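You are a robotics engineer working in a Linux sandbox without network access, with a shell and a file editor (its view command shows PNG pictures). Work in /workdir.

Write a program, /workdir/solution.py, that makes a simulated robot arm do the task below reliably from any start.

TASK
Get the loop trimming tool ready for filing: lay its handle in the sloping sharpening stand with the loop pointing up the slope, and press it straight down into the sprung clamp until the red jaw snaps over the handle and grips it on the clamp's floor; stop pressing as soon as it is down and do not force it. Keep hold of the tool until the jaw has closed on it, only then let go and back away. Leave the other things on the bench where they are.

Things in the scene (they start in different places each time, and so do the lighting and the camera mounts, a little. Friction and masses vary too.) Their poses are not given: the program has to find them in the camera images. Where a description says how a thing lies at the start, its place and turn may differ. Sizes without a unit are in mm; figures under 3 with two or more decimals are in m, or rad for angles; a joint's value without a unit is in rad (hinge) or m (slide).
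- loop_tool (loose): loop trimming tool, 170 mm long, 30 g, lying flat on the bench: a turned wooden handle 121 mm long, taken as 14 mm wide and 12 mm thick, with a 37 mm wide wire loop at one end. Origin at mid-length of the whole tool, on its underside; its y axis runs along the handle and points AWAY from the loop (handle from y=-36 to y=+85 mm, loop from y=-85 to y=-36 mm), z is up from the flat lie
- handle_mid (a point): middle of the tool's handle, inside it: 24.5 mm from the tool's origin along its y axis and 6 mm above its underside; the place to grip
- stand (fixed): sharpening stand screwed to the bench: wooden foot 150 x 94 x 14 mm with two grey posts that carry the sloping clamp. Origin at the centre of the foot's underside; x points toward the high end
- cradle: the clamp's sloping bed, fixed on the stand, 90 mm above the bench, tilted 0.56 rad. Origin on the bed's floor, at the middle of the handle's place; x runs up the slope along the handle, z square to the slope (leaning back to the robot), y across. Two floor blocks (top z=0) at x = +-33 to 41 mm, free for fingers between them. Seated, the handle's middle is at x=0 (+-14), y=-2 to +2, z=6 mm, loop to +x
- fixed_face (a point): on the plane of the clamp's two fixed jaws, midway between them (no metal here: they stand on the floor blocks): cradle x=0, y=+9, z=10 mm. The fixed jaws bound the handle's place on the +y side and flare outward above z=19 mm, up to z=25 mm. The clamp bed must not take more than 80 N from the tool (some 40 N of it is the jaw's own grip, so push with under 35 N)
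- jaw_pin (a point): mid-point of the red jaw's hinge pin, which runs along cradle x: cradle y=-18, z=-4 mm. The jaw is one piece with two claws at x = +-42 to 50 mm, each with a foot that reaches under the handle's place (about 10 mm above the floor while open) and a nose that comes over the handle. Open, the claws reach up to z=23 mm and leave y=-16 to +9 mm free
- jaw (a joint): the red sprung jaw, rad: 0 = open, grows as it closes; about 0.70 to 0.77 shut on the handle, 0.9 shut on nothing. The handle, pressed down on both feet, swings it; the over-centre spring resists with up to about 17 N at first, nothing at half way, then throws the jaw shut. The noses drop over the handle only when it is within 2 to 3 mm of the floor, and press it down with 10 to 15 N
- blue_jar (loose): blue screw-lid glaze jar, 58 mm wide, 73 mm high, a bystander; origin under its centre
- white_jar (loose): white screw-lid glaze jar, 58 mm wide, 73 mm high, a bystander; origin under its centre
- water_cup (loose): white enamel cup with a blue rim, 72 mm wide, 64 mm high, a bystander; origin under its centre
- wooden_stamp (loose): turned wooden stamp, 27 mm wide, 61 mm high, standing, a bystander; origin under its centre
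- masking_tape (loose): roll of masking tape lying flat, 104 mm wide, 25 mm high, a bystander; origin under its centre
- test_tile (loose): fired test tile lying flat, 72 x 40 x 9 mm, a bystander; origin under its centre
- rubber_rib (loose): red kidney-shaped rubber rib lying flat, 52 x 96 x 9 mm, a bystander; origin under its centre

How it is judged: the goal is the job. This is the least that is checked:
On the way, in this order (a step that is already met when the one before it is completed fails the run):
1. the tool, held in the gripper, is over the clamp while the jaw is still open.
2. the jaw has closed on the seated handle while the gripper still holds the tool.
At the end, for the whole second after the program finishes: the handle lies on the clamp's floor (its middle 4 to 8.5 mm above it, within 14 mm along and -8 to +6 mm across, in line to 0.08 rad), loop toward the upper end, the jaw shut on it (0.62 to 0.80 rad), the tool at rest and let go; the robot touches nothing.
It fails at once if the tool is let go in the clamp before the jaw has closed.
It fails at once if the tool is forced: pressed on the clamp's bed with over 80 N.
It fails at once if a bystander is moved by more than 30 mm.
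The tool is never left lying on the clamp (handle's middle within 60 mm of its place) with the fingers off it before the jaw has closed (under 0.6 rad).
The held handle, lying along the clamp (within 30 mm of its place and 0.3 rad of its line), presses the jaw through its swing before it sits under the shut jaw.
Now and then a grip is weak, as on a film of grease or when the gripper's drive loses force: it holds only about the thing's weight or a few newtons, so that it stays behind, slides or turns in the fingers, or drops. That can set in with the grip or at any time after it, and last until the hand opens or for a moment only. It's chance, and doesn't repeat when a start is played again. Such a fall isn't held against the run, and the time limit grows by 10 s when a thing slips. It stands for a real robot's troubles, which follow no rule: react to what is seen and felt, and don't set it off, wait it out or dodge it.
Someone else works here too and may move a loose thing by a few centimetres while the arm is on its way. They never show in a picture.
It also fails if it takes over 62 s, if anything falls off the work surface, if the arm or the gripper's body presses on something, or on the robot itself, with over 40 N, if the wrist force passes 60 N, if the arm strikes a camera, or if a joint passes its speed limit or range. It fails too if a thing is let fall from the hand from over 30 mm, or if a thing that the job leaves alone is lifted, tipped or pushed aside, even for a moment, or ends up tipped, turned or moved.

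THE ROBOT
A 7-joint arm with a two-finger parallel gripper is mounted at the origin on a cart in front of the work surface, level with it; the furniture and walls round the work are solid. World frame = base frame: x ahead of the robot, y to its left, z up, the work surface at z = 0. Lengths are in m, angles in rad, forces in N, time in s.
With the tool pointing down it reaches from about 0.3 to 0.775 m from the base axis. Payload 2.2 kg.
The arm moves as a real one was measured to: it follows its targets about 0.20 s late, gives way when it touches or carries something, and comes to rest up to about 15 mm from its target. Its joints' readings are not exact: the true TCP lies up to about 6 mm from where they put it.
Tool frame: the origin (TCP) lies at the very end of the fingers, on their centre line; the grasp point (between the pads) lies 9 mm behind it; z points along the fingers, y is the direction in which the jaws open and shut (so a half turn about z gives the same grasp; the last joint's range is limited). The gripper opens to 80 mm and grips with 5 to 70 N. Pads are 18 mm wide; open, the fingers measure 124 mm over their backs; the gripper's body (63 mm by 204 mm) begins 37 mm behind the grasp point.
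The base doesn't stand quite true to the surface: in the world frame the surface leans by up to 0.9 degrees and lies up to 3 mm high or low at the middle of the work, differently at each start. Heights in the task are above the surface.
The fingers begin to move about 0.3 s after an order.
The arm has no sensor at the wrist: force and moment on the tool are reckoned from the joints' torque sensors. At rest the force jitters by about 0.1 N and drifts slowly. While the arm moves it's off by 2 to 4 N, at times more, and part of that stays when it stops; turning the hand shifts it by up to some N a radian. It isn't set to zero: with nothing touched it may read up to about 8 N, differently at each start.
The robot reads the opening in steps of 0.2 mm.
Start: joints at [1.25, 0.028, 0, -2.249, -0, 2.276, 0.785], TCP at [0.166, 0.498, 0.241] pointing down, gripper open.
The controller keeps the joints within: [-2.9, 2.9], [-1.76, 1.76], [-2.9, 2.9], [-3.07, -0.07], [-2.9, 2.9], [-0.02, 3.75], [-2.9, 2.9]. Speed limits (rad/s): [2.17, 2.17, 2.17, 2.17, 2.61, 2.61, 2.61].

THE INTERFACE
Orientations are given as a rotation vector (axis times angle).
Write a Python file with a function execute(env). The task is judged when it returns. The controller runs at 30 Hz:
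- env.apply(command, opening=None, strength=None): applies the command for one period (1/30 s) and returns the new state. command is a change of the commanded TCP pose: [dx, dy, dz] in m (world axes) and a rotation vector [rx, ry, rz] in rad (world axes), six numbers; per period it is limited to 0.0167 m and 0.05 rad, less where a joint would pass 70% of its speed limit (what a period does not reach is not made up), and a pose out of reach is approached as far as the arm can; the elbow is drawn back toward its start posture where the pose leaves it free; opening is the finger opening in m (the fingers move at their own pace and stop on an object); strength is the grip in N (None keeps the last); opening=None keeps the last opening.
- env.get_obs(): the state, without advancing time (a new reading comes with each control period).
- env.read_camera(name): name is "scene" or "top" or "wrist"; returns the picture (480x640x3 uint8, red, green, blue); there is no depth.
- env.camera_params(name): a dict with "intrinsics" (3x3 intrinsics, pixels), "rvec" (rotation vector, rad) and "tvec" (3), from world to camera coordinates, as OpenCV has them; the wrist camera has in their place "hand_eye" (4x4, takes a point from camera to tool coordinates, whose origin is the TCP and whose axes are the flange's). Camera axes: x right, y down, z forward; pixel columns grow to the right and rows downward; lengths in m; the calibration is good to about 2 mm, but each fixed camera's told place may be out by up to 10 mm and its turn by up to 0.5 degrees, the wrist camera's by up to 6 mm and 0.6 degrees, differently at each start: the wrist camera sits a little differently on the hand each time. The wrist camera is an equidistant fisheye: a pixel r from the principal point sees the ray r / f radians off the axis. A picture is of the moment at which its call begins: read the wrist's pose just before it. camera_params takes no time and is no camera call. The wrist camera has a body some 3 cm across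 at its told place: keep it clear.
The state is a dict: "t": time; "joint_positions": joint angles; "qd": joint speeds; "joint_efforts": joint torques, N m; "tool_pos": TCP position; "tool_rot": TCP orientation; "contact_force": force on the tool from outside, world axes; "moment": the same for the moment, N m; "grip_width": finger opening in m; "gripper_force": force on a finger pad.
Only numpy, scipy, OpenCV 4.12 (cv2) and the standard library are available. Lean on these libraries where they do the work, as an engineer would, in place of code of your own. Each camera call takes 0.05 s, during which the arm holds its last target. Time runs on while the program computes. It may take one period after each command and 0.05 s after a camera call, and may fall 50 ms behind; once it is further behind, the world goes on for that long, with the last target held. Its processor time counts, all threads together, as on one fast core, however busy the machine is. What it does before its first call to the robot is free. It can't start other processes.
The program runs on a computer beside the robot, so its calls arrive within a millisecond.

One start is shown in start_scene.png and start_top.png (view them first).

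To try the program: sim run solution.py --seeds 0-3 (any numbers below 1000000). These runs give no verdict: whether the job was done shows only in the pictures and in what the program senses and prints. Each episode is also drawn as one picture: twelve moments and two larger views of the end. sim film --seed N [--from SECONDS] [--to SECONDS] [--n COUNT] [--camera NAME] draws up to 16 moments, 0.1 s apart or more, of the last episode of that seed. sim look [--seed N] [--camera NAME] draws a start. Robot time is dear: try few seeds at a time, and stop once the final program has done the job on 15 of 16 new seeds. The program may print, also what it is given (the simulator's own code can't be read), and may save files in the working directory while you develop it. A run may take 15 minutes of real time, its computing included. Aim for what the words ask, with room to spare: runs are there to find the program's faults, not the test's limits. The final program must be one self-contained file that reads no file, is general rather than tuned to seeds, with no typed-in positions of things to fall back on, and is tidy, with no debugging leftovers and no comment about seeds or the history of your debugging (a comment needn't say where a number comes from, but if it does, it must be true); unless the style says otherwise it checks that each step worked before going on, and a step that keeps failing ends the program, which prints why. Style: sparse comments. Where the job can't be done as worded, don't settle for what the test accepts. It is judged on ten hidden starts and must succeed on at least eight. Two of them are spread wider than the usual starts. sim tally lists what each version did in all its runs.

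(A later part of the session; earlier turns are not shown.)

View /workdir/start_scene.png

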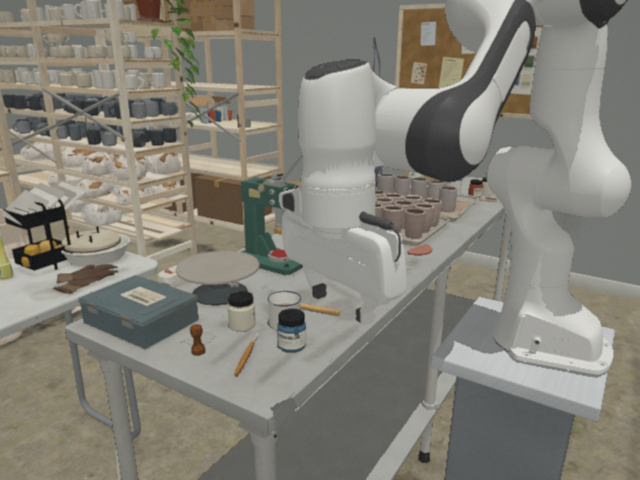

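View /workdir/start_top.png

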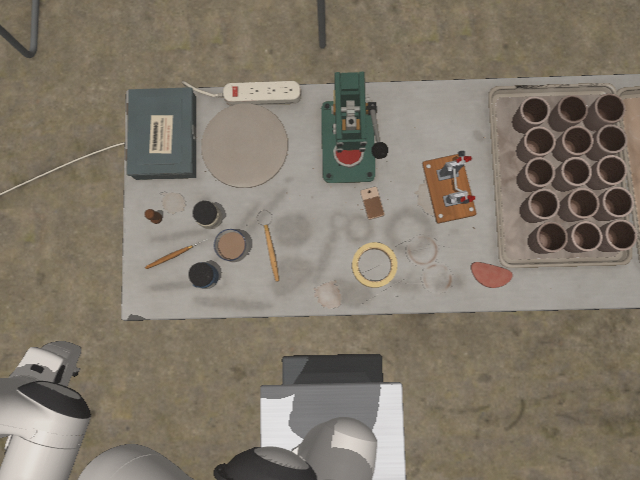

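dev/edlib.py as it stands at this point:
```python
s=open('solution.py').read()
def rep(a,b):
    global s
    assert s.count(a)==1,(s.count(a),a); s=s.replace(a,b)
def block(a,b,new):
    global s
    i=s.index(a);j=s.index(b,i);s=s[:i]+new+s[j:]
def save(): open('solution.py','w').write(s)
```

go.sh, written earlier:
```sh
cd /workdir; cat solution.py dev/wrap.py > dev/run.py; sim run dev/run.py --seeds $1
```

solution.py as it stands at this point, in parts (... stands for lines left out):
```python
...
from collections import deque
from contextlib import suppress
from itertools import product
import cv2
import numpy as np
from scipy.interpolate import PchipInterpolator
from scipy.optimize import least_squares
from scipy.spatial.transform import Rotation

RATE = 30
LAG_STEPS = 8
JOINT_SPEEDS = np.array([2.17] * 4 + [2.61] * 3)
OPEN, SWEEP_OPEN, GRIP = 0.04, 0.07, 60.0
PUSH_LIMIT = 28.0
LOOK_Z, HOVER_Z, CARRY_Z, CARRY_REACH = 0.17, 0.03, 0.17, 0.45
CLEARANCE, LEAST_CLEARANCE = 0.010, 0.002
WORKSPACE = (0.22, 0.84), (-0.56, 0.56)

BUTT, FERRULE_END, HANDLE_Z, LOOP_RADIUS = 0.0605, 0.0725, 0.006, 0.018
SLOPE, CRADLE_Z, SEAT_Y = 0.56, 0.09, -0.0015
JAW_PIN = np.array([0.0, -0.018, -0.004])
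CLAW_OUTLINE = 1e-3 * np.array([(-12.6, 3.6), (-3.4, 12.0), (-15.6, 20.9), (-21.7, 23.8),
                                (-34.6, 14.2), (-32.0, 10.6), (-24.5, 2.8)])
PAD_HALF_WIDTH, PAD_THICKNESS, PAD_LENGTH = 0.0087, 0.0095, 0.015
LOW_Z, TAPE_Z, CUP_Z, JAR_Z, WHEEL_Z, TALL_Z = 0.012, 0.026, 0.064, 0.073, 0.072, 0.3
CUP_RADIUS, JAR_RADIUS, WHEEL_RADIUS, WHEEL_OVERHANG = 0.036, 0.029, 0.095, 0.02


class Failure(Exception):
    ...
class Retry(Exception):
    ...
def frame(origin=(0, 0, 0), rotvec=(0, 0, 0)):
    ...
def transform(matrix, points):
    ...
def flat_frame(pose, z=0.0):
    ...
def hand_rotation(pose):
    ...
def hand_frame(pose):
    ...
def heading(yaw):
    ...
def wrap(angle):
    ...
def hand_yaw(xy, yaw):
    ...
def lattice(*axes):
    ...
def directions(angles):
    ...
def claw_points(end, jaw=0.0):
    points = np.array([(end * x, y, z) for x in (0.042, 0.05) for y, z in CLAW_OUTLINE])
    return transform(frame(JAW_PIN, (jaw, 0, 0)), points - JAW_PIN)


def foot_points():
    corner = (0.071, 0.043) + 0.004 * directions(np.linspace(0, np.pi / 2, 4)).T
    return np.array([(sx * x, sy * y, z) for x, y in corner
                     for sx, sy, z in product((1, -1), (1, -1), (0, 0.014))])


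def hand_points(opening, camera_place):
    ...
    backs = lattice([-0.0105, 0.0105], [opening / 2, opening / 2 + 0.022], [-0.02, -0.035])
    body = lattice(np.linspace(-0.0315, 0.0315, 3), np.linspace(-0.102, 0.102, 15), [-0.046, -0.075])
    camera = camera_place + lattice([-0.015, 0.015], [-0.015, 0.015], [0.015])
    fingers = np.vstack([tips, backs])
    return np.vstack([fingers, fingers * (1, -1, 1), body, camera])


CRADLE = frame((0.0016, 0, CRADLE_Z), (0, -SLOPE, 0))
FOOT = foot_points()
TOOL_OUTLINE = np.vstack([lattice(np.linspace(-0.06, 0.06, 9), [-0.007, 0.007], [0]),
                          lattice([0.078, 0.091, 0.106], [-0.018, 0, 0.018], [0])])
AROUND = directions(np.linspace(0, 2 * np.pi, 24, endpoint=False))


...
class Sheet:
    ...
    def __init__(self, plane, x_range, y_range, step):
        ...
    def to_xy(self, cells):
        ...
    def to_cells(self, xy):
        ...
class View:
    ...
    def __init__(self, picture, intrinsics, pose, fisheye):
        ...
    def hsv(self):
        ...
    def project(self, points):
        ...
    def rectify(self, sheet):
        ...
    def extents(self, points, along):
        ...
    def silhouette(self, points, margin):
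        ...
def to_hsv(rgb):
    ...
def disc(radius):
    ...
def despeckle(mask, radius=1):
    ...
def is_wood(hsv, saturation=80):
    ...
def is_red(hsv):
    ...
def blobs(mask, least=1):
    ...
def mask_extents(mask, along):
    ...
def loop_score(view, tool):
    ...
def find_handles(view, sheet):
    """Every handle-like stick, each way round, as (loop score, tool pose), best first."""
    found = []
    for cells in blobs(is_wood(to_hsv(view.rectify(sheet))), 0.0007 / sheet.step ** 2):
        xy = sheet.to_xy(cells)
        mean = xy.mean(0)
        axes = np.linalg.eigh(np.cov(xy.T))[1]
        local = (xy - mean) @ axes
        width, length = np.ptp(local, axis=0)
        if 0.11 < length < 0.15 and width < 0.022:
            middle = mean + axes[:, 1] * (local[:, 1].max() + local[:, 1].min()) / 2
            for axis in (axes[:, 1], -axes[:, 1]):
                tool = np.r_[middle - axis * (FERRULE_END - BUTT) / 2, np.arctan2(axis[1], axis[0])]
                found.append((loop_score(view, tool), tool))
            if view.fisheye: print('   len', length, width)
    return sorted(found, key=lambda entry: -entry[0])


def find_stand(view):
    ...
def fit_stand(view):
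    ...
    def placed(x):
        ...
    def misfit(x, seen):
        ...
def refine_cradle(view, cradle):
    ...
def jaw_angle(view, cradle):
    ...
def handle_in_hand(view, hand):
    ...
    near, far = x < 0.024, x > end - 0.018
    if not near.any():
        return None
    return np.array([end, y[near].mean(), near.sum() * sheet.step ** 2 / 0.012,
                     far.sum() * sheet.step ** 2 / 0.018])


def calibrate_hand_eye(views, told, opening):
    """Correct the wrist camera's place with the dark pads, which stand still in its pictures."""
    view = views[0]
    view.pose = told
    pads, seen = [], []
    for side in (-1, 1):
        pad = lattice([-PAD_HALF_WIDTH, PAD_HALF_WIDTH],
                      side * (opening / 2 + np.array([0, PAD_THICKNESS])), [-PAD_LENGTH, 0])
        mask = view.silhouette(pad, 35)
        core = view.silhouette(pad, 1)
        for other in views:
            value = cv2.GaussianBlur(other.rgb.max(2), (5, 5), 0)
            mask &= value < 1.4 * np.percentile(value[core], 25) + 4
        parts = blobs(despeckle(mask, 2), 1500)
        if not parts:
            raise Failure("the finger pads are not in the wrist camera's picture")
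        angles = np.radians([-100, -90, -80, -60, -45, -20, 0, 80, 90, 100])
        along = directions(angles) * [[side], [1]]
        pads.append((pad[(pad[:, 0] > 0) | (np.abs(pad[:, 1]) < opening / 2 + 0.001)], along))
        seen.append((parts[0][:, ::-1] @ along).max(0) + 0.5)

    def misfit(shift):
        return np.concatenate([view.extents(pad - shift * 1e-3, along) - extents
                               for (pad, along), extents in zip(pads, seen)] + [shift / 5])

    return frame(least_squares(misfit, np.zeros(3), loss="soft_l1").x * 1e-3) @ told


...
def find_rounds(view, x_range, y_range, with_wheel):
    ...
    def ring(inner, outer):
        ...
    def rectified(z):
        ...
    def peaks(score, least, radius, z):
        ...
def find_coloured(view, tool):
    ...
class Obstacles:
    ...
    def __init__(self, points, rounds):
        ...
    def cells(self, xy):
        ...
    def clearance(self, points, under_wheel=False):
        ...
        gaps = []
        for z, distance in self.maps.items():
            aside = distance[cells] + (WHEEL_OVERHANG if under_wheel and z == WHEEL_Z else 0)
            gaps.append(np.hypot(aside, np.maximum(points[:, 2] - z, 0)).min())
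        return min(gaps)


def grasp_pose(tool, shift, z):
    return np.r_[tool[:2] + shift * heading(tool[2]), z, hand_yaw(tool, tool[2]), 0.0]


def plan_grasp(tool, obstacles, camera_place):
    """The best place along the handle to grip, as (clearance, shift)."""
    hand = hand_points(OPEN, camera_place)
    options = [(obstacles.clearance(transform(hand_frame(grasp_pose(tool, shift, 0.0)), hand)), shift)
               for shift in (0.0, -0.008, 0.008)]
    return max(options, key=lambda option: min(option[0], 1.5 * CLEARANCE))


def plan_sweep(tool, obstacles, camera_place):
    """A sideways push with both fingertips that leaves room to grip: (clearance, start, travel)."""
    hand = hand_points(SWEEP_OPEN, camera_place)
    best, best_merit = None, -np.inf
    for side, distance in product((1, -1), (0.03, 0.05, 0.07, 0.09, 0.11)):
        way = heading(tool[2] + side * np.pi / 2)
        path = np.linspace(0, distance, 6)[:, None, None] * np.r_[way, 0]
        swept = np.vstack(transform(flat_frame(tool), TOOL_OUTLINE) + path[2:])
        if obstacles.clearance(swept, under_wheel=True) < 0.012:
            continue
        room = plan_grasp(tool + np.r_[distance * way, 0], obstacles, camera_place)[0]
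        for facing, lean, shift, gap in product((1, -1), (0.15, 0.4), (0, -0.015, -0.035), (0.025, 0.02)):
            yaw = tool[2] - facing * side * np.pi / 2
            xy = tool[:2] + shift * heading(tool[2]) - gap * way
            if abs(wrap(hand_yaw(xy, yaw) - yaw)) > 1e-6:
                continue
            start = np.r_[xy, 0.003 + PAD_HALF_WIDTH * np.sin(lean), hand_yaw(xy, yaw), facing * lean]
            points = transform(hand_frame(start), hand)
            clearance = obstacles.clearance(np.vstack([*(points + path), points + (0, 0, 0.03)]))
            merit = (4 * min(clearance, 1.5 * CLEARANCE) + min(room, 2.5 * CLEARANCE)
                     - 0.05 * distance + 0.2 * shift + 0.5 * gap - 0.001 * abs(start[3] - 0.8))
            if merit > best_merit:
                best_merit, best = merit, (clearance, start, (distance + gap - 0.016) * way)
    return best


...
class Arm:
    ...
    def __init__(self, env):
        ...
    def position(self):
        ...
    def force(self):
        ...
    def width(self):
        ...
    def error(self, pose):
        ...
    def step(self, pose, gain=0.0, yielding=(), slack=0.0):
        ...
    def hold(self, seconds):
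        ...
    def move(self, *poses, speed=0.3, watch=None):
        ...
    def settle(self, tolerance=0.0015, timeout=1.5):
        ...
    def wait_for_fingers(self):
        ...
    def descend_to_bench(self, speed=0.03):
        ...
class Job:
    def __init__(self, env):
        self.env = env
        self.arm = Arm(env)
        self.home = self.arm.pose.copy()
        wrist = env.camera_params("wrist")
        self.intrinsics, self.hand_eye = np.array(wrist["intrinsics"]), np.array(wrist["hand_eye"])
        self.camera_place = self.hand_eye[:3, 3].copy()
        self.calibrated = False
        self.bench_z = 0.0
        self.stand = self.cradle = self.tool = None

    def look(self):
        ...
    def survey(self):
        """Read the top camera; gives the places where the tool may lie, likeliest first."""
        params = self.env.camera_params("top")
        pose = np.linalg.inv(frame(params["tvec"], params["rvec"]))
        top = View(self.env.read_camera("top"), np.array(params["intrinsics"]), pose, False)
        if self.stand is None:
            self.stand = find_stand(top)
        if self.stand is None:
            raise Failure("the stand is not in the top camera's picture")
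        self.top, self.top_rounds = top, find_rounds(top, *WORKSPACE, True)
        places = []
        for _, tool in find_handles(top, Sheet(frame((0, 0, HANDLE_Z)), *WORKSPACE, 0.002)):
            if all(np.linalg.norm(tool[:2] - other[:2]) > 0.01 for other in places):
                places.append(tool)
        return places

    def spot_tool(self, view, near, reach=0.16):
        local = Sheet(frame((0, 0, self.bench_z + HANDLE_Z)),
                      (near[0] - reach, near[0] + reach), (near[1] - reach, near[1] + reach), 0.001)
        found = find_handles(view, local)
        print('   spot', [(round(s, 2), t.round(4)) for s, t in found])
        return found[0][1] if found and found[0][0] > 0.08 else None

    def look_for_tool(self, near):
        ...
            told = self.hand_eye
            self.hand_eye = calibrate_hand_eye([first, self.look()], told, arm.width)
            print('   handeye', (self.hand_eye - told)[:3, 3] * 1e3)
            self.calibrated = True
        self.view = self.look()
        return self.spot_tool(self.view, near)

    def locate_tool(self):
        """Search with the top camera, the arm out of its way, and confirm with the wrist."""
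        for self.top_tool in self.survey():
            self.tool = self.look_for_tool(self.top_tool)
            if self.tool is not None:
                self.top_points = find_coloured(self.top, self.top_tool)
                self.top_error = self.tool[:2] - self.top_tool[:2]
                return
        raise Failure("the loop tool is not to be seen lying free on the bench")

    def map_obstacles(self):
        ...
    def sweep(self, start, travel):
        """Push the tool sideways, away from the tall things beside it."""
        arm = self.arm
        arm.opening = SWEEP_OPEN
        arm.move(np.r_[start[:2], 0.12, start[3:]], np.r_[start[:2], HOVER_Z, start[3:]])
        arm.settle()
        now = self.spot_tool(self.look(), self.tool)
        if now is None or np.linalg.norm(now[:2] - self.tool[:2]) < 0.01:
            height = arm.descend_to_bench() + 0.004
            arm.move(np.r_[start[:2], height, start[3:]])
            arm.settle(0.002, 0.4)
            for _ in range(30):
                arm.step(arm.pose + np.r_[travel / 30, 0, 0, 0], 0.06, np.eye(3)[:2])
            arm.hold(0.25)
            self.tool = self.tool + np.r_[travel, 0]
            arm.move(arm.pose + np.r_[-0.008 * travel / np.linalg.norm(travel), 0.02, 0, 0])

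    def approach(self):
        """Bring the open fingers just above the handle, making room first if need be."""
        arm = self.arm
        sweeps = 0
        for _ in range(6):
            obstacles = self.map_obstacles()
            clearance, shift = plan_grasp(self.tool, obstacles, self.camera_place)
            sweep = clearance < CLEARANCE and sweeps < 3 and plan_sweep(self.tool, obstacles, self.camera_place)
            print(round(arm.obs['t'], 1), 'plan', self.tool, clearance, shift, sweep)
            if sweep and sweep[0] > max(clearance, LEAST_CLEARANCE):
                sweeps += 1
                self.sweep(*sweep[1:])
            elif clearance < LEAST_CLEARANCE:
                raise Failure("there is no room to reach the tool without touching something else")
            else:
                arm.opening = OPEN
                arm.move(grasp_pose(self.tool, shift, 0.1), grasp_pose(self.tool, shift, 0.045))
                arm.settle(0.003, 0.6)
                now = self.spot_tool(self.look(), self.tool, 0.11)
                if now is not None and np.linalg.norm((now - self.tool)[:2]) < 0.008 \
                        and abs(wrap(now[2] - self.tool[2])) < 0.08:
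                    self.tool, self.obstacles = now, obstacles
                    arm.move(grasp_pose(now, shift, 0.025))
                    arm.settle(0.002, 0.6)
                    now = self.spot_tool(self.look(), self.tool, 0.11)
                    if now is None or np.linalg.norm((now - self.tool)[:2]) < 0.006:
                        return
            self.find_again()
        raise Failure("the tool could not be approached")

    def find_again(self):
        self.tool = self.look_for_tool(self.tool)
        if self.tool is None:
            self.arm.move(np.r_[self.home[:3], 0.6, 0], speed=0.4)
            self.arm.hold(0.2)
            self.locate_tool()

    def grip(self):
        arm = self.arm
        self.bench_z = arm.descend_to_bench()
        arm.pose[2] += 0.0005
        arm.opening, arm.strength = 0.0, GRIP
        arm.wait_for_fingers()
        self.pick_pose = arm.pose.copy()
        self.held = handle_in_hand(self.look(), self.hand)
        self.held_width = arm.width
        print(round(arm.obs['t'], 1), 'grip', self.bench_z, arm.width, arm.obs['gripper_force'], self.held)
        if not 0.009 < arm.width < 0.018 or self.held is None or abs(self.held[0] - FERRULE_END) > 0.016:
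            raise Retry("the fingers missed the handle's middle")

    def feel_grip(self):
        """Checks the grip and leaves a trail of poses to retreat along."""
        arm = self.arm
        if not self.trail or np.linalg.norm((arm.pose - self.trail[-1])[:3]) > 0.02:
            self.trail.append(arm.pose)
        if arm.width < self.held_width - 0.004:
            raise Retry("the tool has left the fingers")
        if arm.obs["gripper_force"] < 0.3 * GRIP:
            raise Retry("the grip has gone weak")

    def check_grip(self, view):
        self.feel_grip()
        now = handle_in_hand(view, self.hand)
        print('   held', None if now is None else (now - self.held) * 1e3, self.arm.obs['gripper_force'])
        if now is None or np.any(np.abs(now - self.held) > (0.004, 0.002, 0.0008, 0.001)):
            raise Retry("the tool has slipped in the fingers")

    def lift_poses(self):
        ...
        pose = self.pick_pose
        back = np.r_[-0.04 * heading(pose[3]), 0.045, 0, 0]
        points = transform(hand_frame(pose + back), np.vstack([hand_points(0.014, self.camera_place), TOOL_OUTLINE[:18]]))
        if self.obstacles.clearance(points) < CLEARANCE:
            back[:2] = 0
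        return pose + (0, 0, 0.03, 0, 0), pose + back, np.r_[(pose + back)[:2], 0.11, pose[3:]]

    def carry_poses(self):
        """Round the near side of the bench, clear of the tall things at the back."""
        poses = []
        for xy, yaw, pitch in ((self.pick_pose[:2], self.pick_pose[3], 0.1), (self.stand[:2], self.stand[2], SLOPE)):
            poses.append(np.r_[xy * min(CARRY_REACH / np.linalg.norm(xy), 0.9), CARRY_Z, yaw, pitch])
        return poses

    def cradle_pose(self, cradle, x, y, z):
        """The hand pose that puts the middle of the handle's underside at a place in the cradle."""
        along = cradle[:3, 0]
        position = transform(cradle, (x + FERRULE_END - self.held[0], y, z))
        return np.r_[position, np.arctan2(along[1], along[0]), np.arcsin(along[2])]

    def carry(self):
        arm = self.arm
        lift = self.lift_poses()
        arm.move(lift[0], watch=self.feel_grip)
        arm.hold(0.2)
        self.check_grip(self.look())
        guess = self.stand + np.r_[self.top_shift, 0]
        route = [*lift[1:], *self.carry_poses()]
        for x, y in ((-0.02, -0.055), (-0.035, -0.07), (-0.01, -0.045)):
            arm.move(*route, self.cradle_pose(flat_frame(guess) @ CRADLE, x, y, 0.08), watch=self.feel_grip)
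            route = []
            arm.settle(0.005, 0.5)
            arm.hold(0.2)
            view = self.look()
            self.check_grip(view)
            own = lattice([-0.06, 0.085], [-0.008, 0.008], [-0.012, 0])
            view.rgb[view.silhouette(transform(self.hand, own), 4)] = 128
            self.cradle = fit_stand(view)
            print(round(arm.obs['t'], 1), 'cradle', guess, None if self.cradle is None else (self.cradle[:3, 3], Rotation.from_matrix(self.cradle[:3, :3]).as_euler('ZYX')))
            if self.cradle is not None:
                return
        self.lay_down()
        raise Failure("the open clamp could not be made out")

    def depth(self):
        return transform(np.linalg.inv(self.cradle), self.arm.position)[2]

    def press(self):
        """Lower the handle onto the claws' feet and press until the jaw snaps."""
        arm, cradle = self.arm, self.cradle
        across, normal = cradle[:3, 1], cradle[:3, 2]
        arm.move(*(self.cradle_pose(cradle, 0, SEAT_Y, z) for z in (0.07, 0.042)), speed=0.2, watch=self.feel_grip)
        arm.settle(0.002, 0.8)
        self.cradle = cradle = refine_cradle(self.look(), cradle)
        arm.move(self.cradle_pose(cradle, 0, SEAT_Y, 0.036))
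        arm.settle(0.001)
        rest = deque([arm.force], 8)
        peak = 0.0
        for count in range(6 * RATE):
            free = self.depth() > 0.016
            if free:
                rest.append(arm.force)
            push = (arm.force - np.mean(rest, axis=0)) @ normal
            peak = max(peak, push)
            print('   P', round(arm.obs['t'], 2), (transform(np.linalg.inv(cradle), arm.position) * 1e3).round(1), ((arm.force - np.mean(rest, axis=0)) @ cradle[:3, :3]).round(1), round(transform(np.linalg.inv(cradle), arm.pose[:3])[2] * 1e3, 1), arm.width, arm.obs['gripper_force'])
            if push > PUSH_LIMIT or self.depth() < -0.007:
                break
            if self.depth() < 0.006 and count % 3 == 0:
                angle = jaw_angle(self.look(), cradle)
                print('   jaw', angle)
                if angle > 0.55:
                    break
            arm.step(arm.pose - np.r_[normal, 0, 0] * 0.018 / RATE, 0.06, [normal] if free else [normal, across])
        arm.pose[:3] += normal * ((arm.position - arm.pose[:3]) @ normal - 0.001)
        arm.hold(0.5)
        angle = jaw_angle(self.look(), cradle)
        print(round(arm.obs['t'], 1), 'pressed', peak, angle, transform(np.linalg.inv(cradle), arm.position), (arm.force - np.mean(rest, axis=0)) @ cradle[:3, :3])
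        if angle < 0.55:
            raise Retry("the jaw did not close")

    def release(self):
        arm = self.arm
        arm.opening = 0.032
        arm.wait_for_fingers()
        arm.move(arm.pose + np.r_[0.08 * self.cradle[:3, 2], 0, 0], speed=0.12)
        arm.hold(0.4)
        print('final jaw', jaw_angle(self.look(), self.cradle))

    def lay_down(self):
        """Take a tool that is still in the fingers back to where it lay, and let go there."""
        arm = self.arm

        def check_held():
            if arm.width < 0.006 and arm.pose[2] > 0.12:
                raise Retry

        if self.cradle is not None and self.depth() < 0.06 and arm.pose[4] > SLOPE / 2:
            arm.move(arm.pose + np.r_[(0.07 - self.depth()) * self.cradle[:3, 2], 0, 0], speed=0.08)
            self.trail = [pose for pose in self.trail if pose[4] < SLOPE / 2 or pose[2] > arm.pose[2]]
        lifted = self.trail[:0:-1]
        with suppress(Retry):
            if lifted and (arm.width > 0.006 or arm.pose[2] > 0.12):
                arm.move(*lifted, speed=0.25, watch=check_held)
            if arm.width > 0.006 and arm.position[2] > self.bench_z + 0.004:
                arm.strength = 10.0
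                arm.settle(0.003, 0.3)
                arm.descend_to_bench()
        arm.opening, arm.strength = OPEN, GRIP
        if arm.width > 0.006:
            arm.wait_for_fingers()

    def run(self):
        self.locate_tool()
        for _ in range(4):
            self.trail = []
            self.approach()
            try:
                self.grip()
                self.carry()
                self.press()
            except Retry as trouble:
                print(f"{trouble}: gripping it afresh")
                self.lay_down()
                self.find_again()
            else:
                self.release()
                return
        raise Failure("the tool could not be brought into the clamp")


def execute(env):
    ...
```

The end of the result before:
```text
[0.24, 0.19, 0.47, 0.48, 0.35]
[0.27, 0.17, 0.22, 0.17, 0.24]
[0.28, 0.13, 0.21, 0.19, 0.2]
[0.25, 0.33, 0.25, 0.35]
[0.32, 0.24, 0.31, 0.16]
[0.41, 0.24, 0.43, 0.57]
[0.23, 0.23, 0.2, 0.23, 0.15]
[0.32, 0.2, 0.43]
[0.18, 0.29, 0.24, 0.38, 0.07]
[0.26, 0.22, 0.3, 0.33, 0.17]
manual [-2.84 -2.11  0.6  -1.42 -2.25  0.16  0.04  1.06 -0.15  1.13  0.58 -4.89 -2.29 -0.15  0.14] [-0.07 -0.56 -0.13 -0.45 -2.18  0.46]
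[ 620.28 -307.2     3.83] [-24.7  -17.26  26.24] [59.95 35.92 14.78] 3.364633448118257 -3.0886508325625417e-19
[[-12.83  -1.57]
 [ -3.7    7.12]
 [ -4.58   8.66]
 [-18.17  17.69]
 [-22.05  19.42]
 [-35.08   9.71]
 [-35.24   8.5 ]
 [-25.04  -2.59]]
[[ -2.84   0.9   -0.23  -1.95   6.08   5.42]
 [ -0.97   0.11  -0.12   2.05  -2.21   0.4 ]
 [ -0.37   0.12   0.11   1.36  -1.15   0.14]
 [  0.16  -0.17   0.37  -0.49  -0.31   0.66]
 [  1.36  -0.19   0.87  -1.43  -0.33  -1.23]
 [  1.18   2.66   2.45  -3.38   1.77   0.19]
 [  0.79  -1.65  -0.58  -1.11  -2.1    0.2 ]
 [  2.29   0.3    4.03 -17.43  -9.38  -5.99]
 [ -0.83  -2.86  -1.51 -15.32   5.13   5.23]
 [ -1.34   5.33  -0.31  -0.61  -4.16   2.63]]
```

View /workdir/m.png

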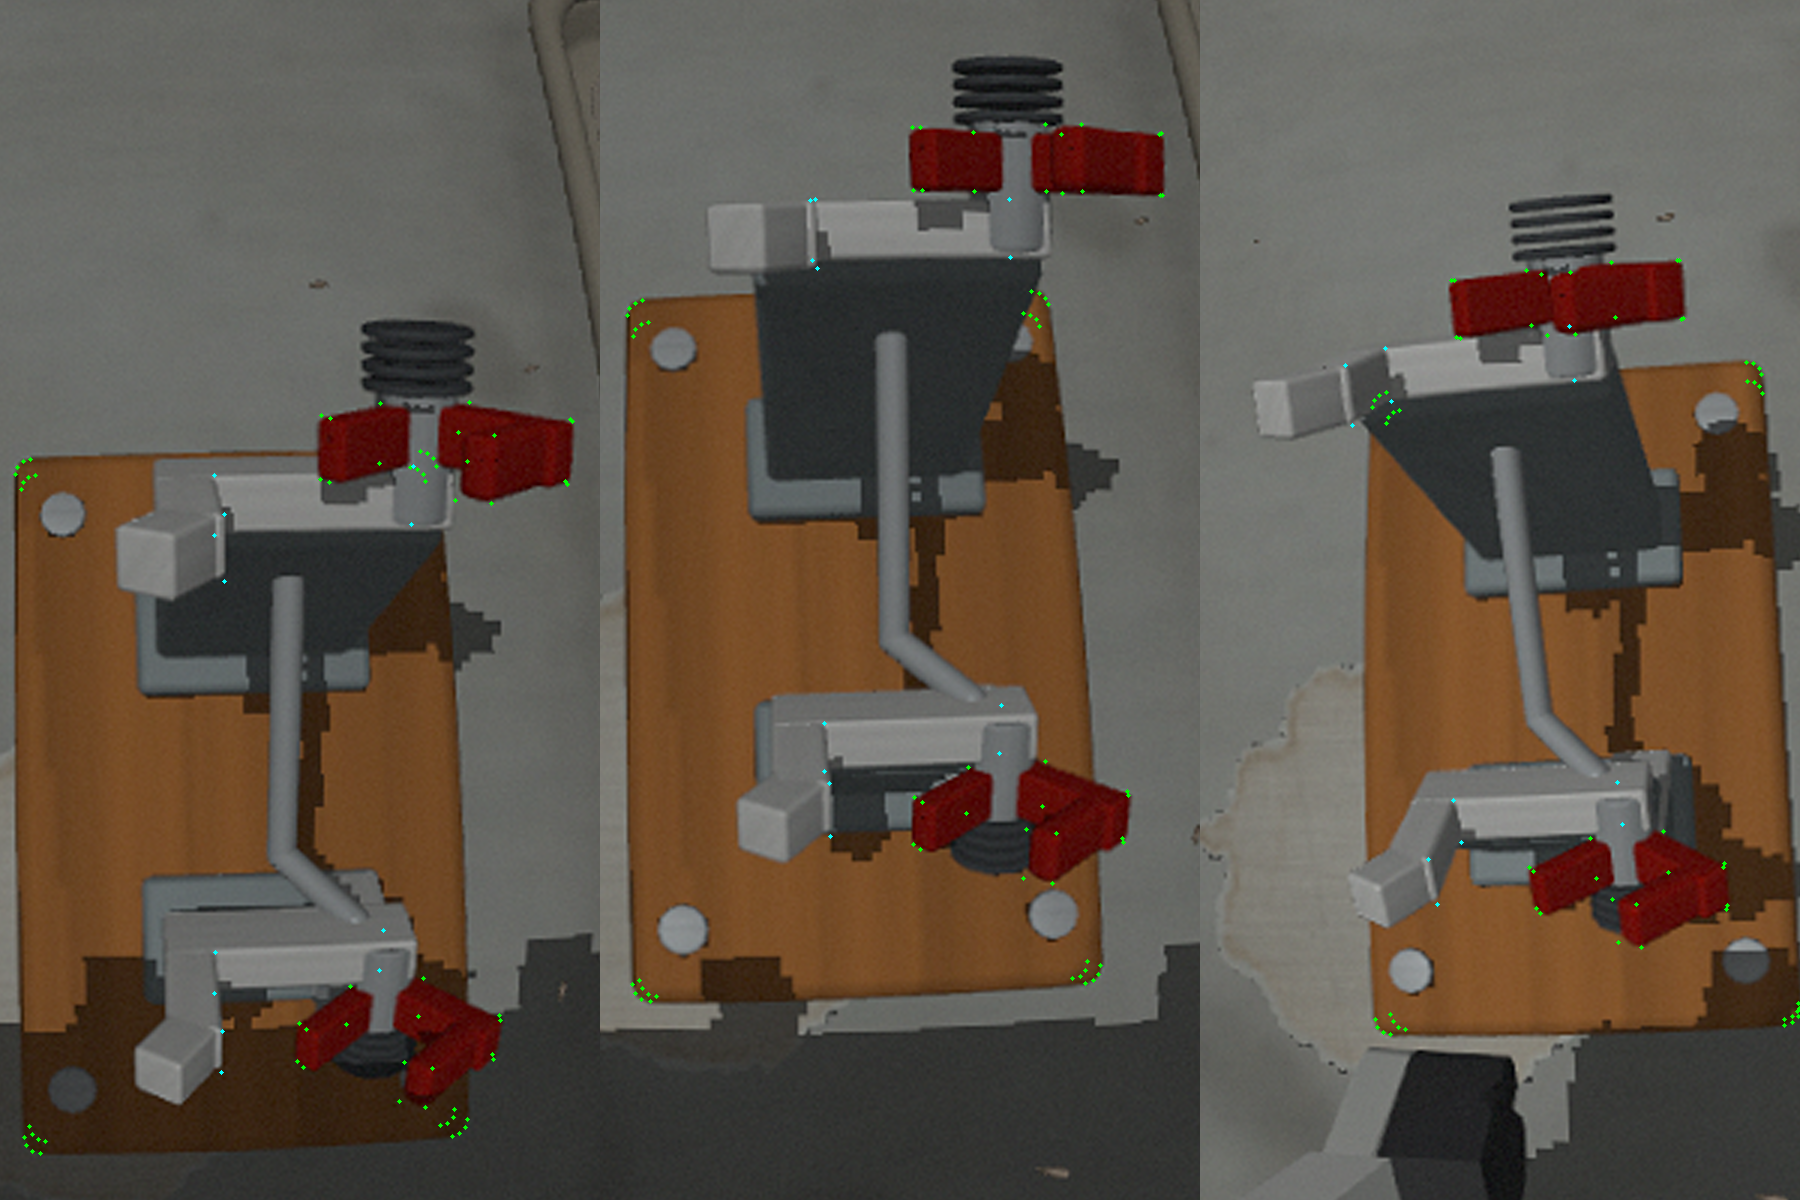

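```bash
cd /workdir; cat > dev/ed4.py <<'E'
from edlib import *
block("CLAW_OUTLINE =","PAD_HALF",'''CLAW_OUTLINE = 1e-3 * np.array([(-12.8, -1.6), (-3.7, 7.1), (-4.6, 8.7), (-18.2, 17.7),
                                (-22.0, 19.4), (-35.1, 9.7), (-35.2, 8.5), (-25.0, -2.6)])
''')
rep("for x in (0.042, 0.05)","for x in (0.0425, 0.0495)")
rep("(0.071, 0.043) + 0.004 *","(0.071, 0.0431) + 0.0034 *")
rep("(1, -1), (0, 0.014))","(1, -1), (-0.0007, 0.0103))")
rep("frame((0.0016, 0, CRADLE_Z)","frame((0, 0, CRADLE_Z)")
rep("LOOK_Z, HOVER_Z, CARRY_Z, CARRY_REACH = 0.17, 0.03, 0.17, 0.45","LOOK_Z, HOVER_Z, CARRY_Z, CARRY_REACH, LOOK_REACH = 0.17, 0.03, 0.17, 0.47, 0.54")
rep("PUSH_LIMIT = 28.0","PUSH_LIMIT, PRESS_SPEED, JAW_SHUT = 27.0, 0.02, 0.5")
rep("as (loop score, tool pose), best first","as (loop score, tool pose, length), best first")
rep("found.append((loop_score(view, tool), tool))\n            if view.fisheye: print('   len', length, width)\n","found.append((loop_score(view, tool), tool, length - sheet.step))\n")
rep("for _, tool in find_handles","for _, tool, _ in find_handles")
block("def grasp_pose","def plan_sweep",'''def grasp_pose(tool, grasp, z):
    shift, lean = grasp
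    return np.r_[tool[:2] + shift * heading(tool[2]), z, hand_yaw(tool, tool[2]), lean]


def plan_grasp(tool, obstacles, camera_place):
    """The best way to grip the handle, as (clearance, (shift along it, lean of the hand))."""
    hand = hand_points(OPEN, camera_place)
    options = [(obstacles.clearance(transform(hand_frame(grasp_pose(tool, grasp, 0.0)), hand)), grasp)
               for grasp in ((0, 0), (-0.008, 0), (0.008, 0), (0, 0.15), (-0.008, 0.15))]
    return max(options, key=lambda option: min(option[0], 1.5 * CLEARANCE))


''')
rep("""        for facing, lean, shift, gap in product((1, -1), (0.15, 0.4), (0, -0.015, -0.035), (0.025, 0.02)):
            yaw = tool[2] - facing * side * np.pi / 2
""","""        for facing, lean, shift, gap in product((1, -1), (0.15, 0.4), (0, -0.015, -0.03), (0.025, 0.02)):
            yaw = tool[2] - facing * side * np.pi / 2
""")
block("    def spot_tool","    def locate_tool",'''    def look_at_bench(self):
        """A wrist view in which the bench is at z = 0."""
        view = self.look()
        view.pose = frame((0, 0, -self.bench_z)) @ view.pose
        return view

    def spot_tool(self, view, near, reach=0.17):
        """The tool's pose and its handle's apparent length, or None twice."""
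        sheet = Sheet(frame((0, 0, HANDLE_Z)), *((at - reach, at + reach) for at in near[:2]), 0.001)
        found = find_handles(view, sheet)
        print('   spot', [(round(s, 2), t.round(4), round(l, 4)) for s, t, l in found[:2]])
        return found[0][1:] if found and found[0][0] > 0.08 else (None, None)

    def tool_near(self, tolerance):
        """The tool's pose if a new picture shows it about where it was."""
        now, _ = self.spot_tool(self.look_at_bench(), self.tool, 0.12)
        if now is not None and np.linalg.norm((now - self.tool)[:2]) < tolerance \\
                and abs(wrap(now[2] - self.tool[2])) < 10 * tolerance:
            return now
        return None

    def look_for_tool(self, near):
        """Go above a place and find the tool there with the wrist camera."""
        arm = self.arm
        first = None if self.calibrated else self.look()
        bearing = np.arctan2(near[1], near[0])
        yaw = bearing + np.clip(wrap(near[2] - bearing), -0.7, 0.7)
        xy = near[:2] - 0.02 * heading(yaw)
        goal = np.r_[xy * min(1, LOOK_REACH / np.linalg.norm(xy)), LOOK_Z, yaw, 0.15]
        arm.move(np.r_[arm.pose[:2], max(arm.pose[2], 0.1), arm.pose[3:]], goal, speed=0.35)
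        arm.settle(0.012)
        if first is not None:
            told = self.hand_eye
            self.hand_eye = calibrate_hand_eye([first, self.look()], told, arm.width)
            print('   handeye', (self.hand_eye - told)[:3, 3] * 1e3)
            self.calibrated = True
        self.view = self.look_at_bench()
        tool, length = self.spot_tool(self.view, near)
        if tool is not None and self.pick_pose is None:
            rise = self.view.pose[2, 3] * (1 - (BUTT + FERRULE_END) / length)
            self.bench_z = np.clip(self.bench_z + rise, -0.008, 0.008)
            print('   bench est', self.bench_z)
            self.view = self.look_at_bench()
            tool, _ = self.spot_tool(self.view, near)
        return tool

''')
rep("self.stand = self.cradle = self.tool = None","self.stand = self.cradle = self.tool = self.pick_pose = None")
rep("""        now = self.spot_tool(self.look(), self.tool)
""","""        now, _ = self.spot_tool(self.look_at_bench(), self.tool)
""")
rep("clearance, shift = plan_grasp","clearance, grasp = plan_grasp")
rep("clearance, shift, sweep)","clearance, grasp, sweep)")
block("                arm.move(grasp_pose(self.tool, shift, 0.1)","            self.find_again()\n        raise Failure(\"the tool could not be appr",'''                arm.move(grasp_pose(self.tool, grasp, 0.1), grasp_pose(self.tool, grasp, self.bench_z + 0.045))
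                arm.settle(0.004, 0.5)
                now = self.tool_near(0.008)
                if now is not None:
                    self.tool, self.obstacles = now, obstacles
                    arm.move(grasp_pose(now, grasp, self.bench_z + 0.025))
                    arm.settle(0.002, 0.5)
                    if self.tool_near(0.006) is not None:
                        return
''')
rep("        self.held = handle_in_hand(self.look(), self.hand)\n","        self.held = self.measure_handle(self.look())\n")
rep("        now = handle_in_hand(view, self.hand)\n","        now = self.measure_handle(view)\n")
rep("    def feel_grip(self):",'''    def handle_frame(self):
        """Like the tool frame, but square to the held handle."""
        return self.hand @ frame(rotvec=(0, -self.pick_pose[4], 0))

    def measure_handle(self, view):
        return handle_in_hand(view, self.handle_frame())

    def feel_grip(self):''')
rep("transform(self.hand, own)","transform(self.handle_frame(), own)")
rep("np.arcsin(along[2])]","np.arcsin(along[2]) + self.pick_pose[4]]")
rep("        arm.pose[2] += 0.0005\n","")
block("    def carry_poses","    def cradle_pose",'''    def carry_poses(self):
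        """Along the near side of the bench, clear of the tall things at the back."""
        pick, stand = self.pick_pose, self.stand
        return [np.r_[min(pick[0] - 0.03, CARRY_REACH), pick[1] - 0.03, CARRY_Z - 0.03, pick[3:]],
                np.r_[min(stand[0] - 0.05, CARRY_REACH), stand[1], CARRY_Z, stand[2], SLOPE]]

''')
block("    def press(self)","    def lay_down",'''    def line_up(self):
        arm = self.arm
        arm.move(*(self.cradle_pose(self.cradle, 0, SEAT_Y, z) for z in (0.07, 0.044)),
                 speed=0.2, watch=self.feel_grip)
        arm.settle(0.002, 0.6)
        self.cradle = refine_cradle(self.look(), self.cradle)
        arm.move(self.cradle_pose(self.cradle, 0, SEAT_Y, 0.039), watch=self.feel_grip)
        arm.settle(0.001, 1.0)

    def ease_off(self, lead):
        """Bring the target back to a small lead on the hand, which bounds the push."""
        arm, normal = self.arm, self.cradle[:3, 2]
        goal = arm.pose + np.r_[normal * ((arm.position - arm.pose[:3]) @ normal - lead), 0, 0]
        for pose in np.linspace(arm.pose, goal, 4)[1:]:
            arm.step(pose)
        arm.hold(0.35)

    def press(self):
        """Lower the handle onto the claws' feet and press until the jaw snaps."""
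        arm = self.arm
        across, normal = self.cradle[:3, 1], self.cradle[:3, 2]
        unloaded = deque([arm.force @ normal], 12)
        peak, checks, floor = 0.0, 0, 0.003
        for _ in range(8 * RATE):
            self.feel_grip()
            depth, push = self.depth(), arm.force @ normal - np.median(unloaded)
            if depth > 0.026:
                unloaded.append(arm.force @ normal)
            peak = max(peak, push)
            self.plog.append((depth, push, *transform(np.linalg.inv(self.cradle), arm.position)[:2]))
            snapped = peak > 8 and push < peak / 2 and depth < 0.007
            if snapped or depth < floor or push > PUSH_LIMIT:
                self.ease_off(0.008)
                angle = jaw_angle(self.look(), self.cradle)
                L = np.array(self.plog)
                print(round(arm.obs['t'], 1), 'pressed peak', peak, 'jaw', angle, 'contact', L[np.argmax(L[:, 1] > 4)], 'stop', L[-1], 'now', transform(np.linalg.inv(self.cradle), arm.position), arm.force @ normal - np.median(unloaded))
                if angle > JAW_SHUT:
                    return
                checks += 1
                if peak < 6 and checks > 1 or checks > 2 or push > PUSH_LIMIT:
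                    break
                peak, floor = 0.0, floor - 0.003
            yielding = [normal, across] if peak > 4 else [normal]
            arm.step(arm.pose - np.r_[normal, 0, 0] * PRESS_SPEED / RATE, 0.08, yielding)
        raise Retry("the jaw did not close")

    def release(self):
        """Let go, back away and check what is left in the clamp."""
        arm = self.arm
        self.ease_off(0.0)
        arm.opening = 0.032
        arm.wait_for_fingers()
        if arm.width < 0.025:
            raise Failure("the fingers do not open")
        arm.move(arm.pose + np.r_[0.08 * self.cradle[:3, 2], 0, 0], speed=0.12)
        arm.hold(0.3)
        view = self.look()
        angle, offset = jaw_angle(view, self.cradle), handle_in_clamp(view, self.cradle)
        print('final jaw', angle, offset)
        if angle < JAW_SHUT or offset is None or abs(offset[0]) > 0.014 or abs(offset[1]) > 0.006:
            raise Failure("the handle does not look seated under the shut jaw")

''')
rep("                self.press()\n","                self.line_up()\n                self.plog = []\n                self.press()\n")
rep("def calibrate_hand_eye",'''def handle_in_clamp(view, cradle):
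    """Where the handle's middle lies in the cradle, from the ferrule that sticks out of it."""
    sheet = Sheet(cradle @ frame((0, 0, HANDLE_Z)), (0.053, 0.1), (-0.015, 0.015), 0.0005)
    hsv = to_hsv(view.rectify(sheet))
    parts = blobs(despeckle(is_wood(hsv) & (hsv[..., 0] > 15), 2), 100)
    if not parts:
        return None
    x, y = sheet.to_xy(parts[0]).T
    return x.max() - FERRULE_END, y.mean()


def calibrate_hand_eye''')
rep("""    def find_again(self):
        self.tool = self.look_for_tool(self.tool)""","""    def find_again(self):
        self.tool = self.look_for_tool(self.tool)""")
block("    def lay_down","    def run",'''    def lay_down(self):
        """Take a tool that is still in the fingers back to where it lay, and let go there."""
        arm = self.arm

        def check_held():
            if arm.width < 0.006 and arm.pose[2] > 0.12:
                self.tool = np.r_[arm.position[:2], arm.pose[3]]
                raise Retry

        if self.cradle is not None and self.depth() < 0.06 and arm.pose[4] > SLOPE / 2:
            arm.move(arm.pose + np.r_[(0.07 - self.depth()) * self.cradle[:3, 2], 0, 0], speed=0.08)
            self.trail = [pose for pose in self.trail if pose[4] < SLOPE / 2 or pose[2] > arm.pose[2]]
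        with suppress(Retry):
            if arm.position[2] > self.bench_z + 0.004:
                check_held()
                if arm.width > 0.006 and len(self.trail) > 1:
                    arm.move(*self.trail[:0:-1], speed=0.25, watch=check_held)
                if arm.width > 0.006:
                    arm.strength = 10.0
                    arm.move(np.r_[self.pick_pose[:2], arm.pose[2], self.pick_pose[3:]])
                    arm.descend_to_bench(limp=True)
        arm.opening, arm.strength = OPEN, GRIP
        if arm.width > 0.006:
            arm.wait_for_fingers()

''')
rep("arm.descend_to_bench(limp=True)","arm.descend_to_bench()")
rep("""                    arm.strength = 10.0
""","""                    arm.strength = 5.0
""")
rep("""        arm.opening, arm.strength = OPEN, GRIP
        if arm.width > 0.006:
            arm.wait_for_fingers()
""","""        arm.opening = OPEN
        if arm.width > 0.006:
            arm.wait_for_fingers()
""")
save()
E
PYTHONPATH=dev python3 dev/ed4.py; bash dev/go.sh 1-4
```

```text
seed 1: stopped at 62.00 s: out of time (62.0 s, 0.11 s of it while the program computed)
  peaks (forces smoothed over 0.04 s; joint_speed as a share of its limit): {'wrist_N': 12.16, 'joint_speed': 0.7}
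  printed:
       handeye [2.8429 3.4898 2.4921]
       spot [(0.27, array([0.53  , 0.0932, 0.0271]), 0.1352), (0.04, array([ 0.542 ,  0.0935, -3.1145]), 0.1352)]
       bench est 0.004324786819197838
       spot [(0.27, array([0.5305, 0.0935, 0.0255]), 0.1322), (0.03, array([ 0.5425,  0.0938, -3.1161]), 0.1322)]
       obst [[0.451, 0.205, 0.029, 0.073], [0.557, 0.235, 0.036, 0.064]] [[0.0205, -0.0145], [0.0105, -0.0105], [0.0165, -0.0099]]
    2.5 plan [0.5305 0.0935 0.0255] 0.005600000265985727 (-0.008, 0) (0.015593800693750381, array([0.5   , 0.1127, 0.0064, 1.5963, 0.4   ]), array([ 0.0014, -0.054 ]))
       spot []
       spot [(0.27, array([0.5334, 0.0384, 0.008 ]), 0.132), (0.02, array([ 0.5454,  0.0385, -3.1336]), 0.132)]
       bench est 0.00242074363038777
       spot [(0.27, array([0.5329, 0.0383, 0.0087]), 0.1331), (0.02, array([ 0.5449,  0.0384, -3.1329]), 0.1331)]
       obst [[0.373, 0.248, 0.029, 0.073], [0.449, 0.198, 0.029, 0.073], [0.555, 0.234, 0.036, 0.064]] [[0.0089, -0.0117], [0.0165, -0.0099]]
    14.2 plan [0.5329 0.0383 0.0087] 0.031181398779153824 (0, 0) False
       spot [(0.28, array([0.5304, 0.0391, 0.0106]), 0.1341), (0.05, array([ 0.5424,  0.0393, -3.131 ]), 0.1341)]
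       spot [(0.27, array([0.5304, 0.0396, 0.0111]), 0.135), (0.02, array([ 0.5424,  0.0398, -3.1305]), 0.135)]
    18.6 grip 0.0012884806866430426 0.013888000000000001 59.997387528419495 [ 0.0718 -0.0004  0.0123  0.0097]
       held [ 0.     -0.0053  0.0521 -0.0069] 59.99740719795227
       held [-0.25   -2.88    4.75    5.7361] 59.996368288993835
    the tool has slipped in the fingers: gripping it afresh
       spot [(0.27, array([0.5334, 0.0371, 0.0064]), 0.133), (0.01, array([ 0.5454,  0.0372, -3.1352]), 0.133)]
       obst [[0.373, 0.255, 0.029, 0.073], [0.447, 0.197, 0.029, 0.073], [0.553, 0.235, 0.036, 0.064]] [[0.0074, -0.0109], [0.0165, -0.0099]]
    29.5 plan [0.5334 0.0371 0.0064] 0.029181398451328278 (0, 0) False
       spot [(0.27, array([0.5304, 0.0383, 0.0073]), 0.135), (0.07, array([ 0.5424,  0.0383, -3.1343]), 0.135)]
       spot [(0.27, array([0.5299, 0.0386, 0.008 ]), 0.1361), (0.03, array([ 0.5419,  0.0387, -3.1336]), 0.1361)]
    34.0 grip 0.0012261100048604427 0.013888000000000001 59.9971604347229 [ 0.0722 -0.0004  0.0124  0.0099]
       held [0.     0.005  0.0625 0.0417] 59.99677240848541
       held [-0.25   -2.8589  4.7292  5.8438] 59.99734282493591
    the tool has slipped in the fingers: gripping it afresh
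       spot [(0.27, array([0.5344, 0.0361, 0.0039]), 0.133), (0.03, array([ 0.5464,  0.0362, -3.1376]), 0.133)]
       obst [[0.374, 0.254, 0.029, 0.073], [0.448, 0.198, 0.029, 0.073], [0.554, 0.234, 0.036, 0.064]] [[0.0084, -0.0119], [0.0165, -0.0099]]
    44.9 plan [0.5344 0.0361 0.0039] 0.029181398451328278 (0, 0) False
       spot [(0.27, array([0.5314, 0.0373, 0.0055]), 0.135), (0.06, array([ 0.5434,  0.0373, -3.1361]), 0.135)]
       spot [(0.27, array([0.5309, 0.0376, 0.0061]), 0.136), (0.02, array([ 0.5429,  0.0377, -3.1355]), 0.136)]
    49.5 grip 0.00120977896202119 0.013888000000000001 59.997289180755615 [ 0.0722 -0.0004  0.0124  0.01  ]
    the grip has gone weak: gripping it afresh
       spot [(0.27, array([0.5339, 0.0355, 0.0064]), 0.134), (0.02, array([ 0.5459,  0.0356, -3.1352]), 0.134)]
       obst [[0.374, 0.254, 0.029, 0.073], [0.448, 0.198, 0.029, 0.073], [0.554, 0.234, 0.036, 0.064]] [[0.0079, -0.0125], [0.0165, -0.0099]]
    51.5 plan [0.5339 0.0355 0.0064] 0.031181398779153824 (0, 0) False
       spot [(0.27, array([0.5314, 0.0366, 0.0083]), 0.136), (0.07, array([ 0.5434,  0.0367, -3.1333]), 0.136)]
       spot [(0.27, array([0.5304, 0.037 , 0.0098]), 0.1371), (0.03, array([ 0.5424,  0.0371, -3.1318]), 0.1371)]
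    55.9 grip 0.0011829006585781735 0.013888000000000001 59.99082863330841 [ 0.0722 -0.0004  0.0123  0.0099]
       held [ 0.      0.0259  0.0625 -0.0035] 59.98995244503021
       held [ 0.     -2.864   4.7656  5.4236] 59.99022424221039
    the tool has slipped in the fingers: gripping it afresh
seed 2: ran (32.32 s, 0.12 s of it while the program computed)
  peaks (forces smoothed over 0.04 s; joint_speed as a share of its limit): {'wrist_N': 25.31, 'joint_speed': 0.69}; upsets: ['loop_tool was moved 19 mm at 1.8 s']
  printed:
       handeye [ 5.3691 -0.8549  0.9711]
       spot [(0.25, array([0.4702, 0.1411, 0.2263]), 0.1361), (0.01, array([ 0.4819,  0.1438, -2.9153]), 0.1361)]
       bench est 0.006166199260513993
       spot [(0.26, array([0.4708, 0.1419, 0.2262]), 0.1327), (-0.0, array([ 0.4825,  0.1446, -2.9154]), 0.1327)]
       obst [[0.469, 0.236, 0.029, 0.073], [0.543, 0.232, 0.029, 0.073], [0.365, 0.228, 0.036, 0.064]] [[-0.0012, -0.0041], [-0.0152, -0.0061], [0.0008, -0.0061], [0.0176, -0.0097]]
    2.3 plan [0.4708 0.1419 0.2262] 0.0 (0, 0) (0.014000000432133675, array([0.4663, 0.1614, 0.0064, 1.797 , 0.4   ]), array([ 0.0166, -0.0721]))
       spot []
       spot [(0.27, array([0.4852, 0.0692, 0.1999]), 0.1316), (0.01, array([ 0.4969,  0.0716, -2.9417]), 0.1316)]
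       bench est 0.0033072887871627337
       spot [(0.27, array([0.4844, 0.0688, 0.2006]), 0.1334), (0.02, array([ 0.4961,  0.0712, -2.941 ]), 0.1334)]
       obst [[0.468, 0.229, 0.029, 0.073], [0.552, 0.233, 0.029, 0.073], [0.366, 0.221, 0.036, 0.064]] [[-0.0016, -0.0112], [-0.0056, -0.0052], [0.0024, -0.0132], [0.0176, -0.0097]]
    13.8 plan [0.4844 0.0688 0.2006] 0.030362797901034355 (0, 0) False
       spot [(0.27, array([0.4823, 0.0715, 0.2038]), 0.1336), (0.02, array([ 0.4941,  0.074 , -2.9378]), 0.1336)]
       spot [(0.27, array([0.4817, 0.0721, 0.2047]), 0.1339), (0.02, array([ 0.4934,  0.0745, -2.9369]), 0.1339)]
    18.3 grip 0.0018793129749738926 0.013888000000000001 59.98488485813141 [ 0.071  -0.0001  0.0128  0.0101]
       held [ 0.     -0.0124  0.0677 -0.0312] 59.9840784072876
       held [ 0.     -0.0305 -0.2292 -0.1215] 59.984301924705505
       fit [0.9251 0.271  0.3005] [  0.9589   1.5427  -2.9932 -24.1883  -1.4723   1.8834]
    22.6 cradle [ 0.539  -0.2964 -0.1283] (array([ 0.5332, -0.294 ,  0.087 ]), array([-0.0906, -0.5613, -0.0286]))
       refine [2.1833 0.1582] [-0.8 -0.1  0.2  0.3  0.4 -0.5 -0.   0.1 -0.4]
    28.4 pressed peak 20.695794497076616 jaw 0.7500000000000001 contact [ 0.0129  4.0561  0.0017 -0.0024] stop [0.0031 2.6268 0.0033 0.0011] now [0.0035 0.0002 0.0015] 7.779646905108802
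    final jaw 0.675 (0.0020000000000000018, -0.0007210401891252946)
    Done: the jaw is shut on the handle.
    log 23872 [ 0.0815 -0.0141 -0.0921]
seed 3: ran (42.82 s, 0.13 s of it while the program computed)
  peaks (forces smoothed over 0.04 s; joint_speed as a share of its limit): {'wrist_N': 31.38, 'joint_speed': 0.69}; upsets: ['loop_tool was moved 25 mm at 2.1 s']
  printed:
       handeye [-0.0037 -0.7203  3.8152]
       spot [(0.29, array([ 0.5032,  0.1354, -0.2699]), 0.1339), (0.01, array([0.5148, 0.1322, 2.8717]), 0.1339)]
       bench est 0.0017826813459746733
       spot [(0.28, array([ 0.5036,  0.1352, -0.2701]), 0.1329), (0.02, array([0.5152, 0.132 , 2.8715]), 0.1329)]
       obst [[0.544, 0.259, 0.036, 0.064]] [[0.0036, 0.0112]]
    3.0 plan [ 0.5036  0.1352 -0.2701] 0.0 (0, 0) (0.015181399881839752, array([0.4801, 0.1625, 0.0064, 1.3007, 0.4   ]), array([-0.0091, -0.0328]))
       spot []
       spot [(0.25, array([ 0.4987,  0.1089, -0.2951]), 0.133), (0.01, array([0.5102, 0.1054, 2.8465]), 0.133)]
       bench est 0.0018151565725022848
       spot [(0.25, array([ 0.4987,  0.1089, -0.2945]), 0.133), (0.01, array([0.5102, 0.1054, 2.8471]), 0.133)]
       obst [[0.399, 0.327, 0.029, 0.073], [0.543, 0.261, 0.036, 0.064]] [[0.0127, 0.0149], [0.0027, 0.0129]]
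    14.2 plan [ 0.4987  0.1089 -0.2945] 0.020787598565220833 (0, 0) False
       spot [(0.26, array([ 0.497 ,  0.1088, -0.2955]), 0.1326), (0.02, array([0.5085, 0.1053, 2.8461]), 0.1326)]
       spot [(0.25, array([ 0.4965,  0.1091, -0.2948]), 0.1326), (0.02, array([0.508 , 0.1056, 2.8468]), 0.1326)]
    18.6 grip 0.00025782032008465905 0.013888000000000001 59.974538683891296 [ 0.0703 -0.0004  0.0126  0.01  ]
       held [0.     0.0053 0.     0.0521] 59.9736213684082
    the grip has gone weak: gripping it afresh
       spot [(0.25, array([ 0.4991,  0.1095, -0.2947]), 0.1341), (0.04, array([0.5106, 0.106 , 2.8469]), 0.1341)]
       obst [[0.401, 0.302, 0.029, 0.073], [0.439, 0.222, 0.029, 0.073], [0.543, 0.262, 0.036, 0.064]] [[0.0151, -0.0105], [0.0111, 0.0035], [0.0031, 0.0135]]
    24.0 plan [ 0.4991  0.1095 -0.2947] 0.02118140086531639 (0, 0) False
       spot [(0.25, array([ 0.4964,  0.1097, -0.2941]), 0.1341), (0.03, array([0.5079, 0.1063, 2.8475]), 0.1341)]
       spot [(0.23, array([ 0.4961,  0.1099, -0.2947]), 0.1345), (0.02, array([0.5076, 0.1064, 2.8469]), 0.1345)]
    28.5 grip 0.0002094010500450251 0.013888000000000001 59.99393105506897 [ 0.0715 -0.0003  0.0128  0.0101]
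       held [ 0.     -0.0052 -0.0104  0.0069] 59.99355912208557
       held [ 0.     -0.0572 -0.0208 -0.0764] 59.993396401405334
       fit [0.8875 0.241  0.3413] [ -0.0246   2.6041  -2.2736 -24.2953  -8.9806  26.4374]
    33.2 cradle [ 0.5471 -0.2885  0.    ] (array([ 0.5361, -0.2882,  0.0877]), array([ 0.0419, -0.5685, -0.029 ]))
       refine [2.9791 0.2313] [-0.1  0.1  0.  -0.1 -0.2 -0.1  0.4  0.4 -0.6]
    38.9 pressed peak 23.046551417711182 jaw 0.7250000000000001 contact [ 0.0129  4.9534  0.0012 -0.0018] stop [ 0.0038  6.8208  0.0021 -0.0013] now [ 0.0023 -0.001   0.0013] 9.128121482756663
    final jaw 0.7000000000000001 (0.0010000000000000009, -0.0007102977667493786)
    Done: the jaw is shut on the handle.
    log 88294 [ 0.0815 -0.0141 -0.0921]
seed 4: ran (21.76 s, 0.14 s of it while the program computed)
  peaks (forces smoothed over 0.04 s; joint_speed as a share of its limit): {'wrist_N': 26.78, 'joint_speed': 0.7}
  printed:
       handeye [-0.3944 -0.6603 -3.3304]
       spot [(0.28, array([ 0.4513,  0.0435, -0.4064]), 0.137), (0.01, array([0.4624, 0.0387, 2.7351]), 0.137)]
       bench est 0.008
       spot [(0.29, array([ 0.452 ,  0.0433, -0.4063]), 0.1331), (0.02, array([0.463 , 0.0386, 2.7352]), 0.1331)]
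       obst [[0.408, 0.229, 0.029, 0.073], [0.464, 0.247, 0.029, 0.073]] [[0.006, -0.0187], [0.0176, -0.0008]]
    3.2 plan [ 0.452   0.0433 -0.4063] 0.03941944579367166 (0, 0) False
       spot [(0.24, array([ 0.4503,  0.0425, -0.4045]), 0.1325), (0.07, array([0.4613, 0.0377, 2.7371]), 0.1325)]
       spot [(0.23, array([ 0.4501,  0.0428, -0.4038]), 0.1323), (0.0, array([0.4612, 0.0381, 2.7378]), 0.1323)]
    7.5 grip 0.004683642972452731 0.013888000000000001 59.992716908454895 [ 0.0698 -0.0005  0.0123  0.0097]
       held [ 0.      0.0001 -0.0208  0.1076] 59.9920928478241
       held [ 0.     -0.0654 -0.0052 -0.0451] 59.99256134033203
       fit [0.7747 0.2279 0.4084] [ -0.0139   0.3675   4.1386 -38.4983   2.1784   2.2208]
    11.8 cradle [ 0.62   -0.2238 -0.2596] (array([ 0.6246, -0.2193,  0.0941]), array([-0.1924, -0.5573, -0.0454]))
       refine [3.7843 0.4777] [-0.4 -0.   0.   0.2  0.3 -0.4  0.1  0.2 -0.4]
    17.8 pressed peak 19.59572901678334 jaw 0.8250000000000001 contact [ 0.0126  5.1788  0.0025 -0.0014] stop [0.0061 9.2168 0.0058 0.0011] now [0.0048 0.0013 0.002 ] 9.305134957066755
    final jaw 0.8250000000000001 (0.0030000000000000027, 0.0017753456221198166)
    Done: the jaw is shut on the handle.
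    log 51180 [ 0.0815 -0.0141 -0.0921]
seed 1 drawn, picture: /workdir/pics/film_8_1.png
seed 2 drawn, picture: /workdir/pics/film_8_2.png
seed 3 drawn, picture: /workdir/pics/film_8_3.png
seed 4 drawn, picture: /workdir/pics/film_8_4.png
4 run
```

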